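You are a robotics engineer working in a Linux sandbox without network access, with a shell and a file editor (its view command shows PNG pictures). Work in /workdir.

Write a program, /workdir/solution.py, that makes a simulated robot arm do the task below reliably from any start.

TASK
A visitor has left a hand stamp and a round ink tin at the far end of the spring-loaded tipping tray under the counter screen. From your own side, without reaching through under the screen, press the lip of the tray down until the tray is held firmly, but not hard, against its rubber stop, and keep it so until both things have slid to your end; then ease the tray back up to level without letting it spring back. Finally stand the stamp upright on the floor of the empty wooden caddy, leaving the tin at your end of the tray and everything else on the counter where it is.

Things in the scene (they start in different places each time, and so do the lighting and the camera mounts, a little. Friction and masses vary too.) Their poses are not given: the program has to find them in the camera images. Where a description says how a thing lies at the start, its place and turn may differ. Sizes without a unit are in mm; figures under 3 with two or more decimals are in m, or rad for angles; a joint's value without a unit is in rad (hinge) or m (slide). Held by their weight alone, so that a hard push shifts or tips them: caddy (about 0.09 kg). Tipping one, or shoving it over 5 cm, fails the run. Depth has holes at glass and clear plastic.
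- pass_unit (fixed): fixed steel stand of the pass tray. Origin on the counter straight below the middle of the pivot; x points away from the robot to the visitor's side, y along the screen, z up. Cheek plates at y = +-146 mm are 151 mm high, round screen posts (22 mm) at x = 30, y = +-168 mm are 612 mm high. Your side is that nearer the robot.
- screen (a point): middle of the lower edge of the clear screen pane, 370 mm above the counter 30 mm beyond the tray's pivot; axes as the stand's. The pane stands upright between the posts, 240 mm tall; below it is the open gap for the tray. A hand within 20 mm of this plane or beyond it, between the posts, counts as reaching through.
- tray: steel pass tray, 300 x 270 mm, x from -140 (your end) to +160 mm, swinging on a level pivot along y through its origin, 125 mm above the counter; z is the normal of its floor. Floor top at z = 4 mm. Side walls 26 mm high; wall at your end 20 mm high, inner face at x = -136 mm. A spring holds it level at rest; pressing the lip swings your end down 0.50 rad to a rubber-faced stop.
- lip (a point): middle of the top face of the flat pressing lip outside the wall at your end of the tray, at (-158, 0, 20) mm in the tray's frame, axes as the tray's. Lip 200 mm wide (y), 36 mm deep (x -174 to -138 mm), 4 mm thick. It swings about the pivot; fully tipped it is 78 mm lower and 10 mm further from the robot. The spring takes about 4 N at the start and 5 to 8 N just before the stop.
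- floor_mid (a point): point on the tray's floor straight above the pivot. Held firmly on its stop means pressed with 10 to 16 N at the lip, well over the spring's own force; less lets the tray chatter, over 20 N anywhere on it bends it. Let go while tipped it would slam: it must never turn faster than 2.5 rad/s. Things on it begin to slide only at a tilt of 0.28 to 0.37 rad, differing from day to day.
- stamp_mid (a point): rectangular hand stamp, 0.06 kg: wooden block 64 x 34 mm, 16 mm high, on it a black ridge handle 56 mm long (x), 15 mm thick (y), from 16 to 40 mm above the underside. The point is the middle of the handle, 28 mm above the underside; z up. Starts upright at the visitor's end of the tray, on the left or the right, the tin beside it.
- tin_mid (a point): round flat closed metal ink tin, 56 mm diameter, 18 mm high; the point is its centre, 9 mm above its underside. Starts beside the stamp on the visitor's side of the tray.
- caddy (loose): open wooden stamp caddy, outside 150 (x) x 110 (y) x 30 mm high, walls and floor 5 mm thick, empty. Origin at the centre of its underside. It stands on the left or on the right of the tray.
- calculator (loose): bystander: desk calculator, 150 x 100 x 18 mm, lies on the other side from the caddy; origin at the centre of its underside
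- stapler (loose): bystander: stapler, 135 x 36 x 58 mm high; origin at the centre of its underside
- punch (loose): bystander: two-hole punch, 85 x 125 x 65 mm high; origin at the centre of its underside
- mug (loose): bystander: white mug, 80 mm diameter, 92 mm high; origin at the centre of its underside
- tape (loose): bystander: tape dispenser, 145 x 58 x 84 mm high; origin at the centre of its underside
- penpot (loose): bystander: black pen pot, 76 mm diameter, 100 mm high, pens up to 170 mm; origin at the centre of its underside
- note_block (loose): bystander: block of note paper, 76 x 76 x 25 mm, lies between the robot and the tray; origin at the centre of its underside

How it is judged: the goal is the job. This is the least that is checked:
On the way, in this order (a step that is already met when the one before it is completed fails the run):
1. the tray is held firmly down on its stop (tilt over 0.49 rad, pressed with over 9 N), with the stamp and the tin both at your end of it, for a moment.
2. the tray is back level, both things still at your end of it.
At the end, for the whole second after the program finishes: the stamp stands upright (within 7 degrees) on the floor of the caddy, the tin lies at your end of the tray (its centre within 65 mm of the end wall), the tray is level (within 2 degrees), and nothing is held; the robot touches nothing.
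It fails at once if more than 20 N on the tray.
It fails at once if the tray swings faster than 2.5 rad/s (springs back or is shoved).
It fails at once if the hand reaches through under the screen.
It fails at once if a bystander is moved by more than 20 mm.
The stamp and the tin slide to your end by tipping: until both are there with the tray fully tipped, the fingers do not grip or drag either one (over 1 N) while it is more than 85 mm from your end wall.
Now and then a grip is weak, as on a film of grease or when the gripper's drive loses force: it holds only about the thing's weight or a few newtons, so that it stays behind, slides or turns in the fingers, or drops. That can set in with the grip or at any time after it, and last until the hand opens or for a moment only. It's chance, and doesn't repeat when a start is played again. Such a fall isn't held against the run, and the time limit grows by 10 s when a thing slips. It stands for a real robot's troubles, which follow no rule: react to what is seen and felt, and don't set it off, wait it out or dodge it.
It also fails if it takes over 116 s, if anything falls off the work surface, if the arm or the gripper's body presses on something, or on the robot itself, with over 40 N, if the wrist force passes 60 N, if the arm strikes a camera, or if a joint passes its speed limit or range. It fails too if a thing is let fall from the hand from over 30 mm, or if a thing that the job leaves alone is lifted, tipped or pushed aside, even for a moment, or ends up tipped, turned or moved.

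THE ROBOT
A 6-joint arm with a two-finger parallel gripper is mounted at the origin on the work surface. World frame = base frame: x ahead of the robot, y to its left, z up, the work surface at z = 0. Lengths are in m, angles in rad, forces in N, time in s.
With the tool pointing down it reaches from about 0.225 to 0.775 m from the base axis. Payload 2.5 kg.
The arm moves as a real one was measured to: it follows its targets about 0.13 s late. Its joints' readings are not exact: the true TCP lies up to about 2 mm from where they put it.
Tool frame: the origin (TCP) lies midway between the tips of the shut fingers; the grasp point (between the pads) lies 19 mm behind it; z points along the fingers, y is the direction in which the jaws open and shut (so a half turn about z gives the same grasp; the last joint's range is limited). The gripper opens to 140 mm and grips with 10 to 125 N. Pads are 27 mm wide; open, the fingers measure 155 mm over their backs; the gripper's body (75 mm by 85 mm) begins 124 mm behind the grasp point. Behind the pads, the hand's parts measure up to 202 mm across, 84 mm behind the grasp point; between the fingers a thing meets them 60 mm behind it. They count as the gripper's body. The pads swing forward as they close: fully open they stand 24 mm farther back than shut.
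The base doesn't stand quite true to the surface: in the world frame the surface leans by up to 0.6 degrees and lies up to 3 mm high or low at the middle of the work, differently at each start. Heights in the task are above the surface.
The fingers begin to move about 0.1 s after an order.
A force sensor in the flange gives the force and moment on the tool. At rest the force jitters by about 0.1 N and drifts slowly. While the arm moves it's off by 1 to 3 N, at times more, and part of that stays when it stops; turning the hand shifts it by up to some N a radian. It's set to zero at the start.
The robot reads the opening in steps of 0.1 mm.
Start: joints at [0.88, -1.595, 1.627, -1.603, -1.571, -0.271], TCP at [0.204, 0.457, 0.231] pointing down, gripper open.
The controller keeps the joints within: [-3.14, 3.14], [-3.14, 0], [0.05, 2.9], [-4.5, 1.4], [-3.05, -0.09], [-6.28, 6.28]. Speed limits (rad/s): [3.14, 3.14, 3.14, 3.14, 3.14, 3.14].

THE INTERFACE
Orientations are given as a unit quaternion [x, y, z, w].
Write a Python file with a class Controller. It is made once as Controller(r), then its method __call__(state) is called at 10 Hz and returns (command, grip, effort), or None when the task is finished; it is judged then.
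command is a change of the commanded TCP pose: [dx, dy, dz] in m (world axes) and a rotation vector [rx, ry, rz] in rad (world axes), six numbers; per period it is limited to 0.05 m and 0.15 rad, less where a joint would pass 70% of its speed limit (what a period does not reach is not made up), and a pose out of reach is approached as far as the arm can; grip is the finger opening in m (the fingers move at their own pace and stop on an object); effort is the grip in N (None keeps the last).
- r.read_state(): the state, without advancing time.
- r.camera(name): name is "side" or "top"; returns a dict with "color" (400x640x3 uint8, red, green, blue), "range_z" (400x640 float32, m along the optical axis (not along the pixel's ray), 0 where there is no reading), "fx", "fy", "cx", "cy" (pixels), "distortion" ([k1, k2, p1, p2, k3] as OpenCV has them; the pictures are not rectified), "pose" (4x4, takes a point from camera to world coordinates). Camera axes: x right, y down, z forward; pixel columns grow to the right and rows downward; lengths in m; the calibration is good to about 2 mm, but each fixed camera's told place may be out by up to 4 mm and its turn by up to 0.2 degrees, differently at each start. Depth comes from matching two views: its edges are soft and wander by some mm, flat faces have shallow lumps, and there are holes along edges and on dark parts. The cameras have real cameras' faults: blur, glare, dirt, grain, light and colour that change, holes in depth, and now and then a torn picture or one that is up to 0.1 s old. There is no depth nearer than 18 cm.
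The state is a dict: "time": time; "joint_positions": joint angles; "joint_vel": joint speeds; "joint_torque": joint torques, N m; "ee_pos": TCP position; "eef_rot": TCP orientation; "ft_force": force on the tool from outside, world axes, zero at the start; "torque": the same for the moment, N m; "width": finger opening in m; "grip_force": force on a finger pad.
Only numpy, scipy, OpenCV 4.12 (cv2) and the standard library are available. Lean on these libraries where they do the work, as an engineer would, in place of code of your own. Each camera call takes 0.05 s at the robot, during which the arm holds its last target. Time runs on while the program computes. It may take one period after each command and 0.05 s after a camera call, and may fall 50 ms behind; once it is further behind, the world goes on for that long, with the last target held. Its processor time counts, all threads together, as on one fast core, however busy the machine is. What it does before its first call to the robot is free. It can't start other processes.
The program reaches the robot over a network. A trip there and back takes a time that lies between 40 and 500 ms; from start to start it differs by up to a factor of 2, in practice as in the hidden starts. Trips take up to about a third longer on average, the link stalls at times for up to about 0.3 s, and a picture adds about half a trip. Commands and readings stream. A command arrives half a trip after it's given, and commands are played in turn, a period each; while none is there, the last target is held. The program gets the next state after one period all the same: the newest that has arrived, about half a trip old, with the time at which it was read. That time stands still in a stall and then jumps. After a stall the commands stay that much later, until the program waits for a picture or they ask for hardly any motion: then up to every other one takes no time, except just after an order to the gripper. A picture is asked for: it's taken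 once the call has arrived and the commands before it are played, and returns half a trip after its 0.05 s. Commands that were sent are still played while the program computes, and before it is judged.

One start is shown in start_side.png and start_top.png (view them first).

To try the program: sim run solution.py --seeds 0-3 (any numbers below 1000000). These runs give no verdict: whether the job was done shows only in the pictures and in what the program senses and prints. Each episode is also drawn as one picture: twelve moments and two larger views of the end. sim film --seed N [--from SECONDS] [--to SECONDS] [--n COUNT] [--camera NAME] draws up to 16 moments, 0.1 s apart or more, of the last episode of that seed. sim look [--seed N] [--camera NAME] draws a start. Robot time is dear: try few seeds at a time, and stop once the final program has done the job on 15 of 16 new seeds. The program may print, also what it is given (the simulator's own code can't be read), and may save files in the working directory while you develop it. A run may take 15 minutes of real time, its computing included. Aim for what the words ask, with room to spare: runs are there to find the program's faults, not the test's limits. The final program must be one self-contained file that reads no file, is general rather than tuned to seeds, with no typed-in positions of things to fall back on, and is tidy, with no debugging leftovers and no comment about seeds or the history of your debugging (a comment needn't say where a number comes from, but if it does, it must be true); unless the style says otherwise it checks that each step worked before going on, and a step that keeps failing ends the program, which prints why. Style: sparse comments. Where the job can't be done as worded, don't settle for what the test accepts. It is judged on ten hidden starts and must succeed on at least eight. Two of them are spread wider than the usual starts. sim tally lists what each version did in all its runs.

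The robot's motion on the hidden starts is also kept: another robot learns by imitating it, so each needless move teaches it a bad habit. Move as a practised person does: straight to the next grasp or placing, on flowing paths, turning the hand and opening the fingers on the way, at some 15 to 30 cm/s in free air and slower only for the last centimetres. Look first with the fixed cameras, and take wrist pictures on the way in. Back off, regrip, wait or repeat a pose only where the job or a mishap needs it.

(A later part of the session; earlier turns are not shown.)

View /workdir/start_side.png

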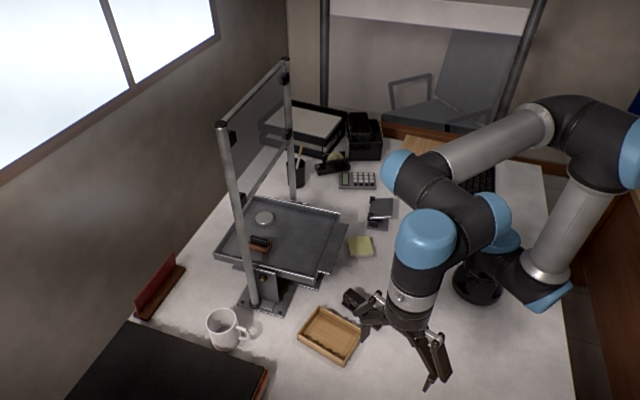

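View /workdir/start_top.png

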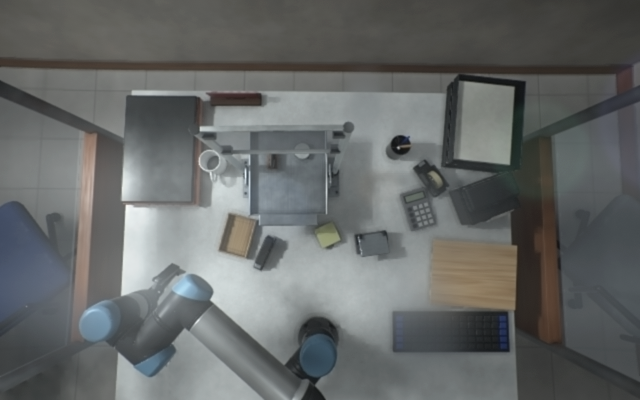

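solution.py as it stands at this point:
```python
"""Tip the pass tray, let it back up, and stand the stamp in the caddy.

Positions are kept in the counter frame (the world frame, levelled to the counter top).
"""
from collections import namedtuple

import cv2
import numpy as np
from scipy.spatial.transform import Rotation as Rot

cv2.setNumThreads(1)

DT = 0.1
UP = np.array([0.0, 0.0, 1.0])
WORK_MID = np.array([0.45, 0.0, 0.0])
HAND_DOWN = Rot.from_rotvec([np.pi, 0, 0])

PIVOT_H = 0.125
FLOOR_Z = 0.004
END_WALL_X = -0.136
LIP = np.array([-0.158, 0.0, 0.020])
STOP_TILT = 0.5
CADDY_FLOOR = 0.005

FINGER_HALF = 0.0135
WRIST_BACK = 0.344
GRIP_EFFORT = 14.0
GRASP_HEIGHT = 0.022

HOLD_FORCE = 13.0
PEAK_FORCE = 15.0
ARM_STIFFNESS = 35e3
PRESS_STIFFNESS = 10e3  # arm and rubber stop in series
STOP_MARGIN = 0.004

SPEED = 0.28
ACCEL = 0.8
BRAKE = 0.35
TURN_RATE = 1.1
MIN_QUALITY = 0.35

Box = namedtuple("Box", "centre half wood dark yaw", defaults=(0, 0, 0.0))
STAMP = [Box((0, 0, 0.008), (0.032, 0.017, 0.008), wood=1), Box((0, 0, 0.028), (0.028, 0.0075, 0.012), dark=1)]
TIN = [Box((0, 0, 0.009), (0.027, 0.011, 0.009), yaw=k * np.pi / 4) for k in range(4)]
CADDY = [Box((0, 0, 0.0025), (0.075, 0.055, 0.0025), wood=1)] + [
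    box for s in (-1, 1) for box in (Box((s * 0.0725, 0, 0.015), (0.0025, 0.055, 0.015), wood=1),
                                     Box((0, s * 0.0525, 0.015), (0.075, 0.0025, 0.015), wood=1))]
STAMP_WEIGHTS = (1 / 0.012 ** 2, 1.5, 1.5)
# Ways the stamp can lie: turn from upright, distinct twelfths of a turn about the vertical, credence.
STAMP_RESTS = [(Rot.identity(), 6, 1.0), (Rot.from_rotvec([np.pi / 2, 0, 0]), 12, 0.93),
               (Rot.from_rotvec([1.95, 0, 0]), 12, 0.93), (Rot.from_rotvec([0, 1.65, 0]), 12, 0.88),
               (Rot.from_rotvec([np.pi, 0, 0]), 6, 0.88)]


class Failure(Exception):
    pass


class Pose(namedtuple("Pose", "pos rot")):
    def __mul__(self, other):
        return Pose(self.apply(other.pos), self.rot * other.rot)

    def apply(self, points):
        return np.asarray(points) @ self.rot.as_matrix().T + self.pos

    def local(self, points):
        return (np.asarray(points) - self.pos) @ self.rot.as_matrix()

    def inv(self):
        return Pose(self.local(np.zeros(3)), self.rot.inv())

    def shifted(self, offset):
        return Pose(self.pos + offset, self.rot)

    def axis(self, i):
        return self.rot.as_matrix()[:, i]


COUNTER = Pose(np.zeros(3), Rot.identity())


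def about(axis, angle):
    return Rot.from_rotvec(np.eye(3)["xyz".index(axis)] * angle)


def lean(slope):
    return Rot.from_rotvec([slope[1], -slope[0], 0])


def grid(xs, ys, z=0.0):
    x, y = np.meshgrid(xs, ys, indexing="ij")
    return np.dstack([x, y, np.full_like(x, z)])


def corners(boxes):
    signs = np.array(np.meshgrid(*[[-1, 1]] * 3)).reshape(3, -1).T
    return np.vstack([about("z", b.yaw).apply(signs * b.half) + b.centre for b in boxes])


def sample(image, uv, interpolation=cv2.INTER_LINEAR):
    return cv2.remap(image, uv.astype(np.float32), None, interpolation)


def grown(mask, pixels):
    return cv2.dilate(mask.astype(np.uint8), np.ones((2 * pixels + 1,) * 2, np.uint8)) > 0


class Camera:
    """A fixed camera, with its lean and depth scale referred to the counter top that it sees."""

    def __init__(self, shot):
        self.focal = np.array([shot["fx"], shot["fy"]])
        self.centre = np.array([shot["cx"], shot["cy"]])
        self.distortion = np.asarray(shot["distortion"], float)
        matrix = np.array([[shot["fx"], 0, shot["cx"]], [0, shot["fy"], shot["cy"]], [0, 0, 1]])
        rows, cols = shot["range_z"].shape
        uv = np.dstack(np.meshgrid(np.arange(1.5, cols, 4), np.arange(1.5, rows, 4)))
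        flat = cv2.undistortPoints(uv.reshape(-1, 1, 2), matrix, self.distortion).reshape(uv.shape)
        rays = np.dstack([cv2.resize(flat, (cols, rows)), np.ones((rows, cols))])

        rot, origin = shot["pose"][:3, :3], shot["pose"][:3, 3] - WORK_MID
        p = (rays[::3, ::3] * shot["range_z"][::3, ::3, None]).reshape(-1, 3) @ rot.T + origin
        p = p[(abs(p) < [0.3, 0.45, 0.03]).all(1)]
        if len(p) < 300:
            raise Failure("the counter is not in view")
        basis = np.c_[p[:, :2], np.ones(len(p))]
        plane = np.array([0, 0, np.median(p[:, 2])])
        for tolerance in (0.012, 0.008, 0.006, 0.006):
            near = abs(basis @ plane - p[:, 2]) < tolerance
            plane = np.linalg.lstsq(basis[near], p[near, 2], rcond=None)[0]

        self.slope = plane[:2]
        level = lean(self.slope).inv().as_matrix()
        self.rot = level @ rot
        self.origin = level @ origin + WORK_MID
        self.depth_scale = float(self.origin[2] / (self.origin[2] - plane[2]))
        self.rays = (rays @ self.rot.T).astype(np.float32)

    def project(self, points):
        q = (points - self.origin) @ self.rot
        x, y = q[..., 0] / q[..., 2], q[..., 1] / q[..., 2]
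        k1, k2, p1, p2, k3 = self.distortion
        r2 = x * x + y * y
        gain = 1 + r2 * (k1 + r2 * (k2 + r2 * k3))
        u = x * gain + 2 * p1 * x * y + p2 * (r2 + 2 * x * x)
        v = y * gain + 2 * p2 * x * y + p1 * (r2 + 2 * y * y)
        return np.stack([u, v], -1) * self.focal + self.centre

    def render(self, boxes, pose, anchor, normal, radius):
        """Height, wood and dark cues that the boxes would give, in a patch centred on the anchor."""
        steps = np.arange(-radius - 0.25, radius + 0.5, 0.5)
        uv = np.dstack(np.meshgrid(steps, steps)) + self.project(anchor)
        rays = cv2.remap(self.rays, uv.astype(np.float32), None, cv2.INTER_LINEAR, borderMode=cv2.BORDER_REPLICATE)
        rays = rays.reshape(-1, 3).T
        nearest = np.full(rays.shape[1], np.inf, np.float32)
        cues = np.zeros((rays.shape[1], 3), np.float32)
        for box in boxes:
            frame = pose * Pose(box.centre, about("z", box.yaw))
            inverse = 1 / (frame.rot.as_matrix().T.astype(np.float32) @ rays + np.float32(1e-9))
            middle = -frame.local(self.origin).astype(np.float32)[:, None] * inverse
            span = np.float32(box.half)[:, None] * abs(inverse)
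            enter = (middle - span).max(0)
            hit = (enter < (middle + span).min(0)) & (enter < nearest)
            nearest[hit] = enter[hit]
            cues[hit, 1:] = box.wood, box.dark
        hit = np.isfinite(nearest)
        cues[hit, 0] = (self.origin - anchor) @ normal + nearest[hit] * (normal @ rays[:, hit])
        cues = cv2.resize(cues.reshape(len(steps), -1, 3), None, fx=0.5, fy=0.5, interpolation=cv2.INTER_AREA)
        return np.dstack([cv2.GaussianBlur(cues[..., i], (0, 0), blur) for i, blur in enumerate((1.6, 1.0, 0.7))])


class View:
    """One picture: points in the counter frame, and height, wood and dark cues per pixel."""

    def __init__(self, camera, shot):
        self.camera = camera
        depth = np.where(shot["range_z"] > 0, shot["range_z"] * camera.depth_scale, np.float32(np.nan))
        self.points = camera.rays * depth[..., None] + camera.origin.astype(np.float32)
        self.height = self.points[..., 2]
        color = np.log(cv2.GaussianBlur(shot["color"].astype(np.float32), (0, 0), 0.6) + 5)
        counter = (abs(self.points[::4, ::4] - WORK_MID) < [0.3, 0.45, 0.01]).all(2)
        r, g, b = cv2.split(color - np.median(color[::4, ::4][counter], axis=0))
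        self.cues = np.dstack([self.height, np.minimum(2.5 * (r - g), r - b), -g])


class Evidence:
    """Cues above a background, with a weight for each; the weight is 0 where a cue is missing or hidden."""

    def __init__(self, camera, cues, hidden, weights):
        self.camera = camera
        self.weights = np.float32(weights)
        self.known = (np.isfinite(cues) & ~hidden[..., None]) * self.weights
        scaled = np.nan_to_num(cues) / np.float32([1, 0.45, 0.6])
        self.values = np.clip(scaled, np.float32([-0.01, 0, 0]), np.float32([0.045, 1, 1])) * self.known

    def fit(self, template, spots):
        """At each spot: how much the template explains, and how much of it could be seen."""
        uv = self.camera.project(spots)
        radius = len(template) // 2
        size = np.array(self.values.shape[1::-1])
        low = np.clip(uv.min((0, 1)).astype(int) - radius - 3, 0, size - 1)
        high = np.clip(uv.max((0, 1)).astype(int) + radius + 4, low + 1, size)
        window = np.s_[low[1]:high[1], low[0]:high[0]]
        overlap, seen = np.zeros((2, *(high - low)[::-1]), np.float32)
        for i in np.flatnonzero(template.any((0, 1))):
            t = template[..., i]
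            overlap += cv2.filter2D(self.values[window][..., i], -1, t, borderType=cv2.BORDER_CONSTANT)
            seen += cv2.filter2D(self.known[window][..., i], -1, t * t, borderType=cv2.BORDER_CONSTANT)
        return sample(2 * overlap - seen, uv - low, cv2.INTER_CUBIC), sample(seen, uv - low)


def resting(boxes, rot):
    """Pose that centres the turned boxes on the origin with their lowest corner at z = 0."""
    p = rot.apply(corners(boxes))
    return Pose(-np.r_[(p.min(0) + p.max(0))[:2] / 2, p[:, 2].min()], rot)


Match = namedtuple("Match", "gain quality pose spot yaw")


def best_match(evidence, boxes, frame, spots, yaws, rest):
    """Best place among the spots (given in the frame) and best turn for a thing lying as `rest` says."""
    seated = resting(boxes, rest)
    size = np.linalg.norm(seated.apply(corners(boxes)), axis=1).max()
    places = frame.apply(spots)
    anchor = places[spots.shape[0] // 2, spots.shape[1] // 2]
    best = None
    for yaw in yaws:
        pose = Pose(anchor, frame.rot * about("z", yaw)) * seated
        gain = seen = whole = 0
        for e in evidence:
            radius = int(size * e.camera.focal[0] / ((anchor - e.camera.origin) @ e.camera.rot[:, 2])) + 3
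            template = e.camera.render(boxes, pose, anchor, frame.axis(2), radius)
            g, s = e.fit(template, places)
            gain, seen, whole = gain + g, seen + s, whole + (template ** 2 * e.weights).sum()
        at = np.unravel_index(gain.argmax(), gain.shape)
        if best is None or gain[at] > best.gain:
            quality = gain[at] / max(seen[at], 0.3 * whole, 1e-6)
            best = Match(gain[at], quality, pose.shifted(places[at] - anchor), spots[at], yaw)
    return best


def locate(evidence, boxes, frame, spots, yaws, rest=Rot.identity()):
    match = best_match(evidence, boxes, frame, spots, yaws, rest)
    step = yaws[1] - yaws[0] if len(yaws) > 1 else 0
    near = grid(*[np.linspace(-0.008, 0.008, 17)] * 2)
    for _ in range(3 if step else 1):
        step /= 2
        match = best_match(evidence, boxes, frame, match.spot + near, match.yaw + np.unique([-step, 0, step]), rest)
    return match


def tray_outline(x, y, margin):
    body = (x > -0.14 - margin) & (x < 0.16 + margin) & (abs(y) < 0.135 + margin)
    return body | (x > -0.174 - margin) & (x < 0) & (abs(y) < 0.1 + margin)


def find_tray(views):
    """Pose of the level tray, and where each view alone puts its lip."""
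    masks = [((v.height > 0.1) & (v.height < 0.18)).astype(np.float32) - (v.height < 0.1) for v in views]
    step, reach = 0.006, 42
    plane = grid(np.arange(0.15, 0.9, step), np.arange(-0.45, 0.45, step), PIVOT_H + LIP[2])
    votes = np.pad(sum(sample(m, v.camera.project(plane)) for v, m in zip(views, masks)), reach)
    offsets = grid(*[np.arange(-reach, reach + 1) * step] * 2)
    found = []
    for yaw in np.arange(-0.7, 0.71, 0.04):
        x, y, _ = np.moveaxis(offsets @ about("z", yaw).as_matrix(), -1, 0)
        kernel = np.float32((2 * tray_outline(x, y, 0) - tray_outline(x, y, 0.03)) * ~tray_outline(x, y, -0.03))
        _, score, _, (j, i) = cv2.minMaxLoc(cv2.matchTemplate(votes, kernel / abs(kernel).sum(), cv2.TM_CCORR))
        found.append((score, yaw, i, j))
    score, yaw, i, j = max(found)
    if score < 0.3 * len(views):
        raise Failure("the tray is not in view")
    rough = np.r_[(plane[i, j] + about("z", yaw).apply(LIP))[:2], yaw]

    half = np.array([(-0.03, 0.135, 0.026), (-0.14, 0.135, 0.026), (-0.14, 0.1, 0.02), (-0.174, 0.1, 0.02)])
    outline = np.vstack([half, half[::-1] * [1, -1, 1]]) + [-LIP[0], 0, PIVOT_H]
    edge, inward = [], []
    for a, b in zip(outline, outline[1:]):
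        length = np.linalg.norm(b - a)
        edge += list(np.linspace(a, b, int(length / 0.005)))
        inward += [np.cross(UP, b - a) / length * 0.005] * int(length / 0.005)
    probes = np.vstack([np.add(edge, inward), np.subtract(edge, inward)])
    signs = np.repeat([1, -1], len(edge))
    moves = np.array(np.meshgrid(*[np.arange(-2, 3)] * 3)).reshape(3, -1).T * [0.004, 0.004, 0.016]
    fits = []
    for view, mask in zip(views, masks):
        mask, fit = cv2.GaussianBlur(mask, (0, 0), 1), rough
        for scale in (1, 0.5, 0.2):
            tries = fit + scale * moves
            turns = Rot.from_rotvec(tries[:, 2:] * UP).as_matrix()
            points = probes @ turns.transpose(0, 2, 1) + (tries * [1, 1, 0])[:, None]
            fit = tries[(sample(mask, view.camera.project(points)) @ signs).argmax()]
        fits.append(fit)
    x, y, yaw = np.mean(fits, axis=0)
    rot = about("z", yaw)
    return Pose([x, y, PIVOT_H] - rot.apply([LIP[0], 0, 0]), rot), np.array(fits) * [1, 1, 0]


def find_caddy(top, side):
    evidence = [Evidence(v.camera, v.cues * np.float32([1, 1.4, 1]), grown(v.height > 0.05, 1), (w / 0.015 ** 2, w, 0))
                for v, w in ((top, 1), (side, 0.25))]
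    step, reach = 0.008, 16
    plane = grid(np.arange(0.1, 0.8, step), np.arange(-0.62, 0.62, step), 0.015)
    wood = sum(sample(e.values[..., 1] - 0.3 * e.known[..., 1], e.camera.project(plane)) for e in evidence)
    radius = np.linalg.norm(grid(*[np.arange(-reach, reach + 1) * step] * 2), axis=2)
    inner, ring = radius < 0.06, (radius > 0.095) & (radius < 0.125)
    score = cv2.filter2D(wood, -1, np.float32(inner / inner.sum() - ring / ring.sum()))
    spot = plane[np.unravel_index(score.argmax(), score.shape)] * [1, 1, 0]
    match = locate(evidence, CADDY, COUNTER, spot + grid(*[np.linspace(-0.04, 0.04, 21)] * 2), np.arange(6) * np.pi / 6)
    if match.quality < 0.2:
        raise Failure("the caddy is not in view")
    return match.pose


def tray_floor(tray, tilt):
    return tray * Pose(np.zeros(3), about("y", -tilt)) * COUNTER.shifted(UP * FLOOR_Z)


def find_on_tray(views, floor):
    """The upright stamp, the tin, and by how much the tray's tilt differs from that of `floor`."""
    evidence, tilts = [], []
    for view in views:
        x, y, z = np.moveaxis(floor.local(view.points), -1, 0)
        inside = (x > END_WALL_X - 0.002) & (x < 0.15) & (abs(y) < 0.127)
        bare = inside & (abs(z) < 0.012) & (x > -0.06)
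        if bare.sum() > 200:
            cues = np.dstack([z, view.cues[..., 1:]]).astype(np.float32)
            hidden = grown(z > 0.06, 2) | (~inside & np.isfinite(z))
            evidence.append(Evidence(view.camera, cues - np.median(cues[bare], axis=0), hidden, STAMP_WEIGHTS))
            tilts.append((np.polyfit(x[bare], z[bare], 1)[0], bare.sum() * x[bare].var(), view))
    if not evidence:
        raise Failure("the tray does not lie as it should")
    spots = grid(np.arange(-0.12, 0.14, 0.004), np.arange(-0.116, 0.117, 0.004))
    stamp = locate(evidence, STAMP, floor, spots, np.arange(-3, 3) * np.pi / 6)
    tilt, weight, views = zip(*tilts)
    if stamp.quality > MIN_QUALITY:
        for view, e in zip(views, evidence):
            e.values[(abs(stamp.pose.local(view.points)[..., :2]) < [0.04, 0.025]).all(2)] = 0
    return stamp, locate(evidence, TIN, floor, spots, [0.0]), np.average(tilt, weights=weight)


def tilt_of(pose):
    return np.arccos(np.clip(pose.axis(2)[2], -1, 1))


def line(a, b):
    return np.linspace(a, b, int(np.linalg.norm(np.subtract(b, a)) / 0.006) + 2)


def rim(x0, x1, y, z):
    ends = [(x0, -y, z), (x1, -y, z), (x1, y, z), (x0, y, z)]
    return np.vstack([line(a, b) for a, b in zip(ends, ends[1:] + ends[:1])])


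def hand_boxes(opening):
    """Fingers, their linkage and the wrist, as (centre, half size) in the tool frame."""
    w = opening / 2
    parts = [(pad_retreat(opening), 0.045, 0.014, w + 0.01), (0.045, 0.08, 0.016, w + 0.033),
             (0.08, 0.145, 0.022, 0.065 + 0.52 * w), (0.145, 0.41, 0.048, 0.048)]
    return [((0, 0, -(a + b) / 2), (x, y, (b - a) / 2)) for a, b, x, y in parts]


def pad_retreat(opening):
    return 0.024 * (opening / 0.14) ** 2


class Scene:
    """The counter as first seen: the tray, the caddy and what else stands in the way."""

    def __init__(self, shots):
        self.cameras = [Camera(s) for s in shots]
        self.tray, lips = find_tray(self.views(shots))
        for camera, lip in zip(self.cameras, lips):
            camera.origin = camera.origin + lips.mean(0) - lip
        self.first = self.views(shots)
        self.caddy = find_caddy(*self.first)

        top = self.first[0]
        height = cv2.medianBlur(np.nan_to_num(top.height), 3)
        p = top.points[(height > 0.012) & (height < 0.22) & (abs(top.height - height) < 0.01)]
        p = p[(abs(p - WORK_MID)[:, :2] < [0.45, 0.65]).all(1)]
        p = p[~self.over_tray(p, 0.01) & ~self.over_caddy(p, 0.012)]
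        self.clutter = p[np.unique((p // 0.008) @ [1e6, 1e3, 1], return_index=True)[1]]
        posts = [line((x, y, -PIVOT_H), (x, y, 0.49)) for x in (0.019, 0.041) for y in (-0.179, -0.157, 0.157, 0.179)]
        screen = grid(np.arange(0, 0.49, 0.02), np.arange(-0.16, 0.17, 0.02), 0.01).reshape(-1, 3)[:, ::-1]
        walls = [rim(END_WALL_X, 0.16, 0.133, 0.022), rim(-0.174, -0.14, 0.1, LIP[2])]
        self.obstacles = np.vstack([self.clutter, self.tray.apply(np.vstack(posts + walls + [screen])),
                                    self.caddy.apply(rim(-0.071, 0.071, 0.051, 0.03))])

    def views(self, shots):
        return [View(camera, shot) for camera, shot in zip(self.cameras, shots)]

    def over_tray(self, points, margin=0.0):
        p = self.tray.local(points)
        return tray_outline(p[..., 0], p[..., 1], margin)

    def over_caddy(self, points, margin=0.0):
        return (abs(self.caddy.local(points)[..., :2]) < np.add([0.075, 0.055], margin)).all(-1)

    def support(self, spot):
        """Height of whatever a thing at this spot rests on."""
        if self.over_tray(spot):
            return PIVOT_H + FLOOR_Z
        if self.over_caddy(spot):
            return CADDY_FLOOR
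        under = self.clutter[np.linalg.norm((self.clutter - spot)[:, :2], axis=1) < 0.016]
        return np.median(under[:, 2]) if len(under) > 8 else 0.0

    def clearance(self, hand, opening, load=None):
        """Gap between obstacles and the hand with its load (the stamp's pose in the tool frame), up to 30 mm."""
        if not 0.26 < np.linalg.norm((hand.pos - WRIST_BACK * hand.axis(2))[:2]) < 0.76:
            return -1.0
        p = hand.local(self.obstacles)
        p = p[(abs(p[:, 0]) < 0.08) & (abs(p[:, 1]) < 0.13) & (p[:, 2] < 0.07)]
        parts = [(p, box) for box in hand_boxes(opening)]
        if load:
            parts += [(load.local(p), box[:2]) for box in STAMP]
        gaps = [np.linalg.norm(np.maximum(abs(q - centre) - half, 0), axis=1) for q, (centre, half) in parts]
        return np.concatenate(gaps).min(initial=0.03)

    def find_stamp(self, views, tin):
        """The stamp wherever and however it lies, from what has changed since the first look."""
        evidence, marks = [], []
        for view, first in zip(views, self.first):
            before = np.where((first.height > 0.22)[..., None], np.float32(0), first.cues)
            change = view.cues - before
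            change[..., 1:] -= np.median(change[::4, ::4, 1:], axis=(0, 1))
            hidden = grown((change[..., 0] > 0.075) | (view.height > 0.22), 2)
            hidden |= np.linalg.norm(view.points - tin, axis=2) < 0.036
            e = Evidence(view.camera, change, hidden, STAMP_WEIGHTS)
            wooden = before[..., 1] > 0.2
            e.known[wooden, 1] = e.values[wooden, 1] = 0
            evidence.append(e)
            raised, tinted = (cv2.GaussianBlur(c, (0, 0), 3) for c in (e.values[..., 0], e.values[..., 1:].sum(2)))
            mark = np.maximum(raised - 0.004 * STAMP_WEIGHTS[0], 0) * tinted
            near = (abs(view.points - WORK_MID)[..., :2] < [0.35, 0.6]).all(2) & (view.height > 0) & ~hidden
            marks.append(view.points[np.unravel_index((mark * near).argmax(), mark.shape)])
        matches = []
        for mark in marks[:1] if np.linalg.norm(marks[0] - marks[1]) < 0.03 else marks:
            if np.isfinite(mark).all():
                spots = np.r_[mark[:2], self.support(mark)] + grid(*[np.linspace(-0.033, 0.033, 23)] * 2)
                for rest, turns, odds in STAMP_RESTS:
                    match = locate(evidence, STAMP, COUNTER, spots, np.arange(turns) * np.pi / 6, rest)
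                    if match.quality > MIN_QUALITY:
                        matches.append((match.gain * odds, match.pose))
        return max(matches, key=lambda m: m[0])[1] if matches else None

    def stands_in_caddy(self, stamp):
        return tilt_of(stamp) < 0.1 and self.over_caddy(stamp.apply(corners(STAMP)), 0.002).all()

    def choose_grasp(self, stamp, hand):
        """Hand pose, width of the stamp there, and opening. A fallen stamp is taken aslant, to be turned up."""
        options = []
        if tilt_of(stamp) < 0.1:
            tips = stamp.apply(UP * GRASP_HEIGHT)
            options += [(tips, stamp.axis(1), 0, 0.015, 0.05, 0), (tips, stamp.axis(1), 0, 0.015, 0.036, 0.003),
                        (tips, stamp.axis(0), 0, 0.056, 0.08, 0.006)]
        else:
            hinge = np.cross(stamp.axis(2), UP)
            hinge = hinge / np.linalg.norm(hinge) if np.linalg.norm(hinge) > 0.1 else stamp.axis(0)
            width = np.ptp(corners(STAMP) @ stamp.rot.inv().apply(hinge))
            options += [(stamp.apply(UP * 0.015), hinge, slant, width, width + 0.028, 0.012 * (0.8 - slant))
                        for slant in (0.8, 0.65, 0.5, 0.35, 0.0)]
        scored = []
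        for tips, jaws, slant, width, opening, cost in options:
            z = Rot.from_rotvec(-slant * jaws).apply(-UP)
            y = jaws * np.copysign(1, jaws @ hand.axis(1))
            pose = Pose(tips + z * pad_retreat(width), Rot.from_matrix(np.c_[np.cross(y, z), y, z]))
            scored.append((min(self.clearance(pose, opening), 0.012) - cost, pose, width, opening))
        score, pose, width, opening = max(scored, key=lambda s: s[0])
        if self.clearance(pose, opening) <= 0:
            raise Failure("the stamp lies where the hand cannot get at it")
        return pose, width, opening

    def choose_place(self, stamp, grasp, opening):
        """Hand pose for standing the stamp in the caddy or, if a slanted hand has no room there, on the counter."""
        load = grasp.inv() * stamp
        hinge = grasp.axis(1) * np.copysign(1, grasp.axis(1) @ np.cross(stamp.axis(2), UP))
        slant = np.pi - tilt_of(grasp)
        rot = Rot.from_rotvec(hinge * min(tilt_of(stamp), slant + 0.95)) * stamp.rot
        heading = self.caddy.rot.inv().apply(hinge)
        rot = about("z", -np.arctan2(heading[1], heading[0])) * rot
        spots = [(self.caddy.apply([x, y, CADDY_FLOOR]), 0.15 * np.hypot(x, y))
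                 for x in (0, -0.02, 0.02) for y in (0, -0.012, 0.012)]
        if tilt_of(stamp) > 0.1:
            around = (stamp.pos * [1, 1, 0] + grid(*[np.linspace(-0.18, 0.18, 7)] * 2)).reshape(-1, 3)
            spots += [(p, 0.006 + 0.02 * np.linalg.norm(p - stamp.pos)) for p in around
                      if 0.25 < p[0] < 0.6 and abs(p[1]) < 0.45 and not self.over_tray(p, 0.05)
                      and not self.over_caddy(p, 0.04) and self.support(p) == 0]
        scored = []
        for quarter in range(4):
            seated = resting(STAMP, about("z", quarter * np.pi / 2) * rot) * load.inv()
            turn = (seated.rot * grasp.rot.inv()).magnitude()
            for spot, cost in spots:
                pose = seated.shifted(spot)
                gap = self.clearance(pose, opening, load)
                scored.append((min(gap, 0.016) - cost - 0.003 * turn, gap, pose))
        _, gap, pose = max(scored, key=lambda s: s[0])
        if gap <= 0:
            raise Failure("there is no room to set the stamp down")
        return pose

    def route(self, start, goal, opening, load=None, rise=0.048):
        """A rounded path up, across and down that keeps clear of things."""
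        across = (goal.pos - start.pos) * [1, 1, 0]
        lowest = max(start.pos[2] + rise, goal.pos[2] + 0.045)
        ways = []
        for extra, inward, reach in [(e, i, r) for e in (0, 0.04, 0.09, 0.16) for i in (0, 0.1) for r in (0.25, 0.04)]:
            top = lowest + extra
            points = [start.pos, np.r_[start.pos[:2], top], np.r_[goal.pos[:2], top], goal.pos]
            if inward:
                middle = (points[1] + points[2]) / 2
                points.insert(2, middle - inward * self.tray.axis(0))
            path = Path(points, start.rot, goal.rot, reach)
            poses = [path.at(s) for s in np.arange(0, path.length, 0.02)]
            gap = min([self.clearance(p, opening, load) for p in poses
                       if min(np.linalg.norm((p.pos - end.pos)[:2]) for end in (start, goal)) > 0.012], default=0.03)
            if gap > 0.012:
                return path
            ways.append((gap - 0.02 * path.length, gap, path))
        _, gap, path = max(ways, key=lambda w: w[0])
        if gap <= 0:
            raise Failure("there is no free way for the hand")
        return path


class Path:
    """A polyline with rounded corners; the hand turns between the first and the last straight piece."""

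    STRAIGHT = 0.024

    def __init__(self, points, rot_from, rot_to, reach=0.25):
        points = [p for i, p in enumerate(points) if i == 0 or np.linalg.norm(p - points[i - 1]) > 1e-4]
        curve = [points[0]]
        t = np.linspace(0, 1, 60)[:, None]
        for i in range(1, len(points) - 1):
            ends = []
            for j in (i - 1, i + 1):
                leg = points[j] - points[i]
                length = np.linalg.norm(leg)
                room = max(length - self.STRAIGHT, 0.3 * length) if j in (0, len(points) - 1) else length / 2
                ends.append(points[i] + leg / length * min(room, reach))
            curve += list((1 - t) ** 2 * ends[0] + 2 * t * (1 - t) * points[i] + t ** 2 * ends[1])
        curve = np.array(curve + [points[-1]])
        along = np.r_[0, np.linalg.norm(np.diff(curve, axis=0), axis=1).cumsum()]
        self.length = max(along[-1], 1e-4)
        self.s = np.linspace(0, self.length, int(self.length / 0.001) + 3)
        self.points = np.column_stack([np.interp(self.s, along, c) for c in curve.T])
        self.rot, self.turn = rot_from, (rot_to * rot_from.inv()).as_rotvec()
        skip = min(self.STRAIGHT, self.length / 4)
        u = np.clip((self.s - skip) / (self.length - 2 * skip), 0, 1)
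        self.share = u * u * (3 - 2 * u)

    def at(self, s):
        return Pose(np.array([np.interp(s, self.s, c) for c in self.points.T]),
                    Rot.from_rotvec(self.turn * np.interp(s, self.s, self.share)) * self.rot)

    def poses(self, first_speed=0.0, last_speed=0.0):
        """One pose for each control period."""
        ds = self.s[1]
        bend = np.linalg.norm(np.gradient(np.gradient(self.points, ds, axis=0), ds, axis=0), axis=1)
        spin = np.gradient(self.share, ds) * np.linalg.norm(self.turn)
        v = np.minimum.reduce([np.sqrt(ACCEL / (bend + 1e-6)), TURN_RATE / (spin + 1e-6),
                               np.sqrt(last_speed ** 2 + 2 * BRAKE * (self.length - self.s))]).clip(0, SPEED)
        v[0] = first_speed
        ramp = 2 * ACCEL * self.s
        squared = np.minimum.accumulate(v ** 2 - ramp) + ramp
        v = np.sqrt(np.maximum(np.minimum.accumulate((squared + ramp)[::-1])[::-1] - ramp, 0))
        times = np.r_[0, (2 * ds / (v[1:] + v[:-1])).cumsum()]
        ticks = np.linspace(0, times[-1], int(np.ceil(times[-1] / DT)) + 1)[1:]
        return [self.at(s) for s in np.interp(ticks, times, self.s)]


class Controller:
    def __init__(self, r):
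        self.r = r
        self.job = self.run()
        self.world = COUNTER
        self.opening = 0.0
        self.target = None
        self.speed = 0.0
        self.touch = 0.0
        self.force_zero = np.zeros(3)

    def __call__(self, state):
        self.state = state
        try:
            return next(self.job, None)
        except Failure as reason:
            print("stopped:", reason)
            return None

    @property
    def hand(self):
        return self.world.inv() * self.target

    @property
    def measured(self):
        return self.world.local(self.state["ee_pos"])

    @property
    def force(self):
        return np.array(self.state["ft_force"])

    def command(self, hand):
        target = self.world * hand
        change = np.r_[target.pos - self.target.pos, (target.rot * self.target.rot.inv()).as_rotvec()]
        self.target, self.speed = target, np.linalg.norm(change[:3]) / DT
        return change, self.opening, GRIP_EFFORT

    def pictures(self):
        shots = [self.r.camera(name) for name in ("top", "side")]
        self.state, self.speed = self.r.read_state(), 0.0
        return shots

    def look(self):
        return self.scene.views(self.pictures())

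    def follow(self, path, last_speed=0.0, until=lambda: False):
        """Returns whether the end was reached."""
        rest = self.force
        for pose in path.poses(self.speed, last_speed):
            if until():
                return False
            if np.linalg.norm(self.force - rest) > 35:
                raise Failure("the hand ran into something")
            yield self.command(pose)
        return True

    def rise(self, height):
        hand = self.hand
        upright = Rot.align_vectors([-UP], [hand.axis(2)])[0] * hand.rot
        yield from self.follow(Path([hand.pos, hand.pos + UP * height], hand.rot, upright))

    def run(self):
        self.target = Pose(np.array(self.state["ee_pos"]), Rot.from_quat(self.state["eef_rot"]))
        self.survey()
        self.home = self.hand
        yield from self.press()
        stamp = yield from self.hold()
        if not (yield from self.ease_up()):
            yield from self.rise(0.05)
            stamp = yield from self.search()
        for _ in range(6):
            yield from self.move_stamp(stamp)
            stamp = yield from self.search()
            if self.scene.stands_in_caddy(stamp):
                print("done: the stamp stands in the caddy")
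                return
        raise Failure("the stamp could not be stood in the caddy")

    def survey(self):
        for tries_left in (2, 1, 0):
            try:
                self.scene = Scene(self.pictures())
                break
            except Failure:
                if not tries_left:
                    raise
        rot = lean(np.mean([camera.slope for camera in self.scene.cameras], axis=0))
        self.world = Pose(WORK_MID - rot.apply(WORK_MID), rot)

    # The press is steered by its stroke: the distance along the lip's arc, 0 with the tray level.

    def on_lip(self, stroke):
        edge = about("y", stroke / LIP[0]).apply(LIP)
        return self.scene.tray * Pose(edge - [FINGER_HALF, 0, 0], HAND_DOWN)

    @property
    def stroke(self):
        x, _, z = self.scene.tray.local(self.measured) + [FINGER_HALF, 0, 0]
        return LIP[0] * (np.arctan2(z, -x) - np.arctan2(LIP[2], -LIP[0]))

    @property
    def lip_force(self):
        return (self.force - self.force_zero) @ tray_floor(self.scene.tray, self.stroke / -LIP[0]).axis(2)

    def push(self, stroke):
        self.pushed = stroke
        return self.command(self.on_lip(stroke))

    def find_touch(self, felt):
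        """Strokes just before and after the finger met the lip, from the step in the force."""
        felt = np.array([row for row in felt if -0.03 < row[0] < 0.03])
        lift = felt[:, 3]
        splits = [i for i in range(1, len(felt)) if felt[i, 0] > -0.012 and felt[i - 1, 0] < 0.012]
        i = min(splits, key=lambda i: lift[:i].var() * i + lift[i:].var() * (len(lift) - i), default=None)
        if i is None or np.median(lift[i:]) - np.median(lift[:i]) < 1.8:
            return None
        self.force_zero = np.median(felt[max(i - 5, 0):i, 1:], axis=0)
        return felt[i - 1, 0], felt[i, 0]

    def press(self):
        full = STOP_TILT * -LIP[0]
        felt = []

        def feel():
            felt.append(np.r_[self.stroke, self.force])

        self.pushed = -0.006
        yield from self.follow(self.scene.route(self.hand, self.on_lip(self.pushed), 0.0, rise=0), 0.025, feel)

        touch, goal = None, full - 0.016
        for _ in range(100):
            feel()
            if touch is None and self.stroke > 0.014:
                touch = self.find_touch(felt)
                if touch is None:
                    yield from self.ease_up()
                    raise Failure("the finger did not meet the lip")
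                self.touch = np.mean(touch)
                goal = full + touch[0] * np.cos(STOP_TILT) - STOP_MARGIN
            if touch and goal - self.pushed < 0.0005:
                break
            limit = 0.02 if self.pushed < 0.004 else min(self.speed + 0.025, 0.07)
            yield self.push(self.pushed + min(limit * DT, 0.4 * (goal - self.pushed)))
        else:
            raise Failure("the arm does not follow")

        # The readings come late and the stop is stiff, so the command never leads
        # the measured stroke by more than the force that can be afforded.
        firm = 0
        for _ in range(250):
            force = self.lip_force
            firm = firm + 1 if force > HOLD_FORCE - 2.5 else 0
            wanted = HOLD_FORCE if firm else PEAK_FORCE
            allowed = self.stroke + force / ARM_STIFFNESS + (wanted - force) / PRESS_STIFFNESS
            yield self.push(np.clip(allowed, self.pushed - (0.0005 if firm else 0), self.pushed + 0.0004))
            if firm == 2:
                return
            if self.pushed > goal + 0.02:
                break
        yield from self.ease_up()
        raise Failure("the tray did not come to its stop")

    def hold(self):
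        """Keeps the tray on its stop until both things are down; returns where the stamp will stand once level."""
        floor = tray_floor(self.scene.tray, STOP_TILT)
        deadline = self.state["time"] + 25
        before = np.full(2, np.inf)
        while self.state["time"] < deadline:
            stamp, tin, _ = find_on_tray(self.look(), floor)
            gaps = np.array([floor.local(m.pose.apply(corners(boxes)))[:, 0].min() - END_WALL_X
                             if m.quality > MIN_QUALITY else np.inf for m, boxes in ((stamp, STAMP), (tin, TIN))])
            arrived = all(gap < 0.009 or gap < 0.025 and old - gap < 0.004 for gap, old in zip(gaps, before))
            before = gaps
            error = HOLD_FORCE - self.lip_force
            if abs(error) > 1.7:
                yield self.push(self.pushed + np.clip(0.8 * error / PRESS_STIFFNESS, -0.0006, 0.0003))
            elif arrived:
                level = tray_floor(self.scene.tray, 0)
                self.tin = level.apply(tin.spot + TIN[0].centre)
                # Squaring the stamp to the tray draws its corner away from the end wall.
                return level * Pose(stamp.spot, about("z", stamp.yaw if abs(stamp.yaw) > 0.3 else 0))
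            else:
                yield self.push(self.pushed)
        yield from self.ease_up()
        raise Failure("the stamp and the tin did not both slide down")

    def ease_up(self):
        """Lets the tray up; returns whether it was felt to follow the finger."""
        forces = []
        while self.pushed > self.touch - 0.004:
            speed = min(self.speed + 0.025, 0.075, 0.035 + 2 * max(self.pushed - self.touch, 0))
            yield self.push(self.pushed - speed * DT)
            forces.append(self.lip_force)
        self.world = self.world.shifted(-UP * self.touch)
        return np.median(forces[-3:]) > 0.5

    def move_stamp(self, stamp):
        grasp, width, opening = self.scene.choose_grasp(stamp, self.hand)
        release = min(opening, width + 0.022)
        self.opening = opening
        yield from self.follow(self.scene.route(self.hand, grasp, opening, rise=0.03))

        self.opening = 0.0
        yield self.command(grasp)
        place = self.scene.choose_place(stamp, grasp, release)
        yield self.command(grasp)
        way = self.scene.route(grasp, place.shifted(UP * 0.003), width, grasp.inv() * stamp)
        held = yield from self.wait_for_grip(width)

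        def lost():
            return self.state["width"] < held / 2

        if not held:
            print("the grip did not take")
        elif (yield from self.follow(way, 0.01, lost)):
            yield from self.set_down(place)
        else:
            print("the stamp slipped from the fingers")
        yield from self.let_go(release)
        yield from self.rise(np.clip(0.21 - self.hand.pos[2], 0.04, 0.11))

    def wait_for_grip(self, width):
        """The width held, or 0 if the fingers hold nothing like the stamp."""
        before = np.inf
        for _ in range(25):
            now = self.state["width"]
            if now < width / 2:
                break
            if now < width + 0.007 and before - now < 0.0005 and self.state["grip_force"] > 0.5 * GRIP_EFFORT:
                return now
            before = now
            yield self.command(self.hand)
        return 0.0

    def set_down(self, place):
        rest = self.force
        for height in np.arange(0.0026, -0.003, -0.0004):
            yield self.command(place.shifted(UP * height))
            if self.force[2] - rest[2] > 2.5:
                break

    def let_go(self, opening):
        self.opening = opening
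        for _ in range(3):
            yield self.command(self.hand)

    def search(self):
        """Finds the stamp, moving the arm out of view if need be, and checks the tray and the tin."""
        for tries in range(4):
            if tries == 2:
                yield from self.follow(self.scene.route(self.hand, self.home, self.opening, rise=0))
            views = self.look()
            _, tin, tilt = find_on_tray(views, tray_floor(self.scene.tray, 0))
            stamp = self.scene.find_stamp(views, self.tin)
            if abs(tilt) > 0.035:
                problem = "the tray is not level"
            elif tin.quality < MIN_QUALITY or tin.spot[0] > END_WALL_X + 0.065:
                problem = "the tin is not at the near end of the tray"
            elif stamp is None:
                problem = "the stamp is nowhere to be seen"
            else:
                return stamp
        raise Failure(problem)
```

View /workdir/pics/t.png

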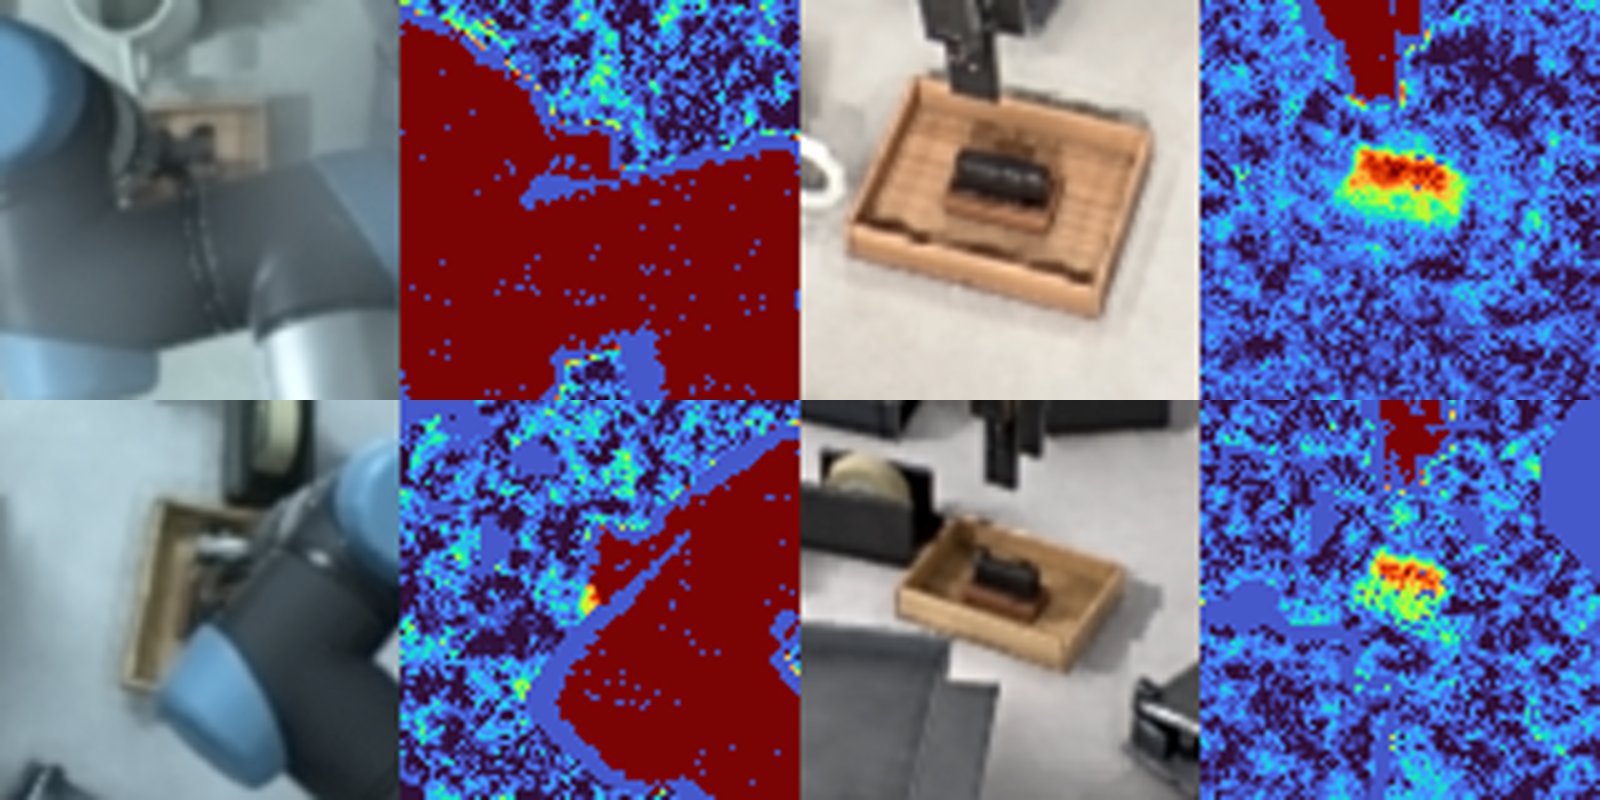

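```bash
cd /workdir; python3 - <<'E'
s=open('solution.py').read()
a=s.index('    def find_stamp('); b=s.index('    def stands_in_caddy')
s=s[:a]+'''    def changes(self, views, tin):
        """Evidence of what has appeared since the first look, other than the arm and the tin."""
        evidence = []
        for view, first in zip(views, self.first):
            change = view.cues - first.cues
            change[..., 1:] -= np.median(change[::4, ::4, 1:], axis=(0, 1))
            hidden = grown((change[..., 0] > 0.075) | (view.height > 0.22) | (first.height > 0.22), 3)
            uv = view.camera.project(tin.apply(corners(TIN)))
            hidden = cv2.fillConvexPoly(np.uint8(hidden), cv2.convexHull(np.int32(uv.round())), 1) > 0
            change[first.cues[..., 1] > 0.2, 1] = np.nan
            evidence.append(Evidence(view.camera, change, hidden, STAMP_WEIGHTS))
        return evidence

    def stamp_near(self, evidence, spot):
        spots = np.r_[spot[:2], self.support(spot)] + grid(*[np.linspace(-0.036, 0.036, 25)] * 2)
        rough = [(best_match(evidence, STAMP, COUNTER, spots, np.arange(turns) * np.pi / 6, rest), rest, odds)
                 for rest, turns, odds in STAMP_RESTS]
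        rough.sort(key=lambda r: -r[0].gain * r[2])
        fine = [(refine(evidence, STAMP, COUNTER, match, np.pi / 6, rest), odds) for match, rest, odds in rough[:2]]
        return max(fine, key=lambda f: f[0].gain * f[1])[0]

    def find_stamp(self, views, tin, expected):
        """The stamp however it lies: where it is expected, or else wherever something small and new stands out."""
        evidence = self.changes(views, tin)
        match = self.stamp_near(evidence, expected) if expected is not None else None
        if match and match.quality > SURE_QUALITY:
            return match.pose
        marks = []
        for view, e in zip(views, evidence):
            raised, tinted = (cv2.GaussianBlur(c, (0, 0), 3) for c in (e.values[..., 0], e.values[..., 1:].sum(2)))
            near = (abs(view.points - WORK_MID)[..., :2] < [0.3, 0.58]).all(2) & (view.height > 0)
            mark = np.maximum(raised / STAMP_WEIGHTS[0] - 0.004, 0) * tinted * near
            for _ in range(2):
                _, strength, _, (u, v) = cv2.minMaxLoc(mark)
                marks.append((strength, view.points[v, u]))
                cv2.circle(mark, (u, v), 15, 0, -1)
        matches, tried = [match] if match else [], []
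        for strength, spot in sorted(marks, key=lambda m: -m[0]):
            if strength > 0.002 and all(np.linalg.norm(spot - t) > 0.035 for t in tried):
                tried.append(spot)
                matches.append(self.stamp_near(evidence, spot))
                if matches[-1].quality > SURE_QUALITY:
                    break
        matches = [m for m in matches if m.quality > MIN_QUALITY]
        return max(matches, key=lambda m: m.gain).pose if matches else None

'''+s[b:]
a=s.index('def locate('); b=s.index('def tray_outline')
s=s[:a]+'''def refine(evidence, boxes, frame, match, yaw_step, rest):
    near = grid(*[np.linspace(-0.008, 0.008, 17)] * 2)
    for turn in (yaw_step / 2, yaw_step / 5) if yaw_step else (0,):
        match = best_match(evidence, boxes, frame, match.spot + near, match.yaw + np.unique([-turn, 0, turn]), rest)
    return match


def locate(evidence, boxes, frame, spots, yaws):
    upright = Rot.identity()
    match = best_match(evidence, boxes, frame, spots, yaws, upright)
    return refine(evidence, boxes, frame, match, np.ptp(yaws[:2]), upright)


'''+s[b:]
s=s.replace("MIN_QUALITY = 0.35\n","MIN_QUALITY = 0.35\nSURE_QUALITY = 0.6\n")
s=s.replace("self.tin = level.apply(tin.spot + TIN[0].centre)","self.tin = level * COUNTER.shifted(tin.spot)")
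s=s.replace("def search(self):","def search(self, expected):").replace("find_stamp(views, self.tin)","find_stamp(views, self.tin, expected)")
s=s.replace('''            stamp = yield from self.search()
        for _ in range(6):
            yield from self.move_stamp(stamp)
            stamp = yield from self.search()
''','''            stamp = yield from self.search(stamp.pos)
        for _ in range(6):
            expected = yield from self.move_stamp(stamp)
            stamp = yield from self.search(expected)
''')
s=s.replace('''        if not held:
            print("the grip did not take")
        elif (yield from self.follow(way, 0.01, lost)):
            yield from self.set_down(place)
        else:
            print("the stamp slipped from the fingers")
''','''        if not held:
            print("the grip did not take")
            expected = stamp.pos
        elif (yield from self.follow(way, 0.01, lost)):
            yield from self.set_down(place)
            expected = place.pos
        else:
            print("the stamp slipped from the fingers")
            expected = None
''')
s=s.replace('''0.04, 0.11))
''','''0.04, 0.11))
        return expected
''')
s=s.replace('''    def move_stamp(self, stamp):
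''','''    def move_stamp(self, stamp):
        """One pick and place; returns where the stamp should be now, if that is known."""
''')
open('solution.py','w').write(s)
E
cat > off.py <<'E'
import pickle,sys,numpy as np,cv2,time
import solution as S
from solution import *
np.set_printoptions(precision=3,suppress=True,linewidth=200)
def f(m): return 'g%.0f q%.2f %s y%.2f t%.2f'%(m.gain,m.quality,(m.spot*1000).round(),m.yaw,tilt_of(m.pose))
bm=S.best_match
def bm2(ev,boxes,fr,sp,yaws,rest):
    m=bm(ev,boxes,fr,sp,yaws,rest)
    if fr is COUNTER and boxes is STAMP and len(yaws)>3 and V: print('      ',f(m))
    return m
S.best_match=bm2
V='-v' in sys.argv
sn=Scene.stamp_near
def sn2(s,e,p):
    m=sn(s,e,p); print('    near',p,f(m)); return m
Scene.stamp_near=sn2
for fn in [a for a in sys.argv[1:] if a[0]!='-']:
    d=pickle.load(open(fn,'rb')); sc=Scene(d['shots'][0][1]); print(fn)
    th=[l['st']['time'] for l in d['log'] if l['ph']=='ease_up']; th=th[1] if th else 1e9
    for t,sh in d['shots'][1:]:
        t0=time.process_time(); vs=sc.views(sh)
        st,tin,tilt=find_on_tray(vs,tray_floor(sc.tray,.5*(t<=th+.01))); print('  %.1f'%t,f(st),'|',f(tin),'tilt %.3f'%tilt,'%.2fs'%(time.process_time()-t0))
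        if t<=th+.01: T=tray_floor(sc.tray,0)*COUNTER.shifted(tin.spot); continue
        t0=time.process_time(); sc.find_stamp(vs,T,sc.caddy.pos if '-e' in sys.argv else None); print('    %.2fs'%(time.process_time()-t0))
E
export OMP_NUM_THREADS=1; python3 off.py -v data/run*; python3 -m cProfile -s tottime off.py data/run* | grep -A22 tottime
```

```text
data/run_1799226353703424047.pkl
  12.6 g1059 q1.02 [-98. -43.   0.] y-0.16 t0.50 | g567 q0.95 [-110.   54.    0.] y0.00 t0.50 tilt 0.002 0.20s
  21.8 g-3 q-0.00 [-131.   58.    0.] y0.00 t0.00 | g701 q0.98 [-109.   53.    0.] y0.00 t0.00 tilt 0.013 0.17s
       g1764 q1.09 [520. 269.   5.] y0.00 t0.00
       g1595 q0.88 [523. 275.   5.] y3.14 t1.57
       g1664 q1.12 [523. 269.   5.] y3.14 t1.95
       g806 q0.24 [517. 278.   5.] y0.52 t1.65
       g1260 q0.48 [520. 275.   5.] y0.00 t3.14
    near [0.526 0.275 0.044] g1784 q1.10 [522. 269.   5.] y0.10 t0.00
    0.52s
  30.6 g-14 q-0.01 [-134.   58.    0.] y0.00 t0.00 | g686 q0.95 [-109.   54.    0.] y0.00 t0.00 tilt -0.005 0.18s
       g2344 q1.01 [523. 270.   5.] y0.00 t0.00
       g2031 q0.82 [523. 267.   5.] y0.00 t1.57
       g2079 q0.91 [523. 270.   5.] y3.14 t1.95
       g227 q0.05 [523. 273.   5.] y0.52 t1.65
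       g1289 q0.33 [520. 273.   5.] y0.00 t3.14
    near [0.526 0.276 0.04 ] g2354 q1.01 [522. 270.   5.] y0.10 t0.00
    0.52s
data/run_1799226356901443045.pkl
  13.7 g1885 q1.09 [-102.  -56.    0.] y-0.10 t0.50 | g485 q1.21 [-108.   47.    0.] y0.00 t0.50 tilt 0.010 0.20s
  23.3 g188 q0.11 [-129.   58.    0.] y-0.16 t0.00 | g924 q1.21 [-109.   49.    0.] y0.00 t0.00 tilt 0.003 0.16s
       g843 q1.11 [ 501. -272.    5.] y0.00 t0.00
       g807 q1.00 [ 501. -275.    5.] y3.14 t1.57
       g816 q1.13 [ 501. -278.    5.] y3.14 t1.95
       g228 q0.13 [ 498. -266.    5.] y0.52 t1.65
       g601 q0.52 [ 498. -272.    5.] y0.00 t3.14
    near [ 0.498 -0.269  0.034] g848 q1.12 [ 500. -272.    5.] y-0.10 t0.00
    0.43s
  30.6 g175 q0.10 [-130.   54.    0.] y0.00 t0.00 | g877 q1.15 [-109.   49.    0.] y0.00 t0.00 tilt 0.001 0.16s
       g1593 q1.10 [ 499. -278.    5.] y0.00 t0.00
       g1526 q0.95 [ 499. -275.    5.] y3.14 t1.57
       g1542 q1.10 [ 499. -278.    5.] y3.14 t1.95
       g694 q0.24 [ 493. -266.    5.] y3.14 t1.65
       g1107 q0.47 [ 499. -275.    5.] y0.00 t3.14
    near [ 0.499 -0.278  0.039] g1603 q1.10 [ 499. -278.    5.] y-0.10 t0.00
    0.43s
   ncalls  tottime  percall  cumtime  percall filename:lineno(function)
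     3946    2.018    0.001    2.018    0.001 {filter2D}
      696    0.180    0.000    0.411    0.001 solution.py:150(render)
     6736    0.143    0.000    0.143    0.000 {method 'reduce' of 'numpy.ufunc' objects}
       24    0.111    0.005    0.234    0.010 solution.py:190(__init__)
       20    0.102    0.005    0.167    0.008 solution.py:176(__init__)
     1432    0.075    0.000    0.080    0.000 _methods.py:98(_clip)
     2128    0.064    0.000    0.064    0.000 {GaussianBlur}
     1612    0.064    0.000    0.064    0.000 solution.py:67(local)
     2108    0.061    0.000    0.061    0.000 {remap}
     1420    0.058    0.000    0.070    0.000 solution.py:140(project)
      696    0.047    0.000    2.220    0.003 solution.py:197(fit)
        6    0.042    0.007    1.017    0.169 solution.py:324(find_on_tray)
    64/61    0.042    0.001    0.045    0.001 {built-in method _imp.create_dynamic}
     1476    0.041    0.000    0.049    0.000 _shape_base_impl.py:676(dstack)
        4    0.040    0.010    0.124    0.031 solution.py:426(changes)
        4    0.039    0.010    1.980    0.495 solution.py:447(find_stamp)
      363    0.038    0.000    0.038    0.000 {built-in method marshal.loads}
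       72    0.031    0.000    2.715    0.038 solution.py:222(best_match)
       26    0.031    0.001    0.057    0.002 _type_check_impl.py:373(nan_to_num)
     2420    0.024    0.000    0.035    0.000 solution.py:83(about)
     1950    0.021    0.000    0.027    0.000 _stride_tricks_impl.py:340(_broadcast_to)
       20    0.021    0.001    0.021    0.001 {split}
```

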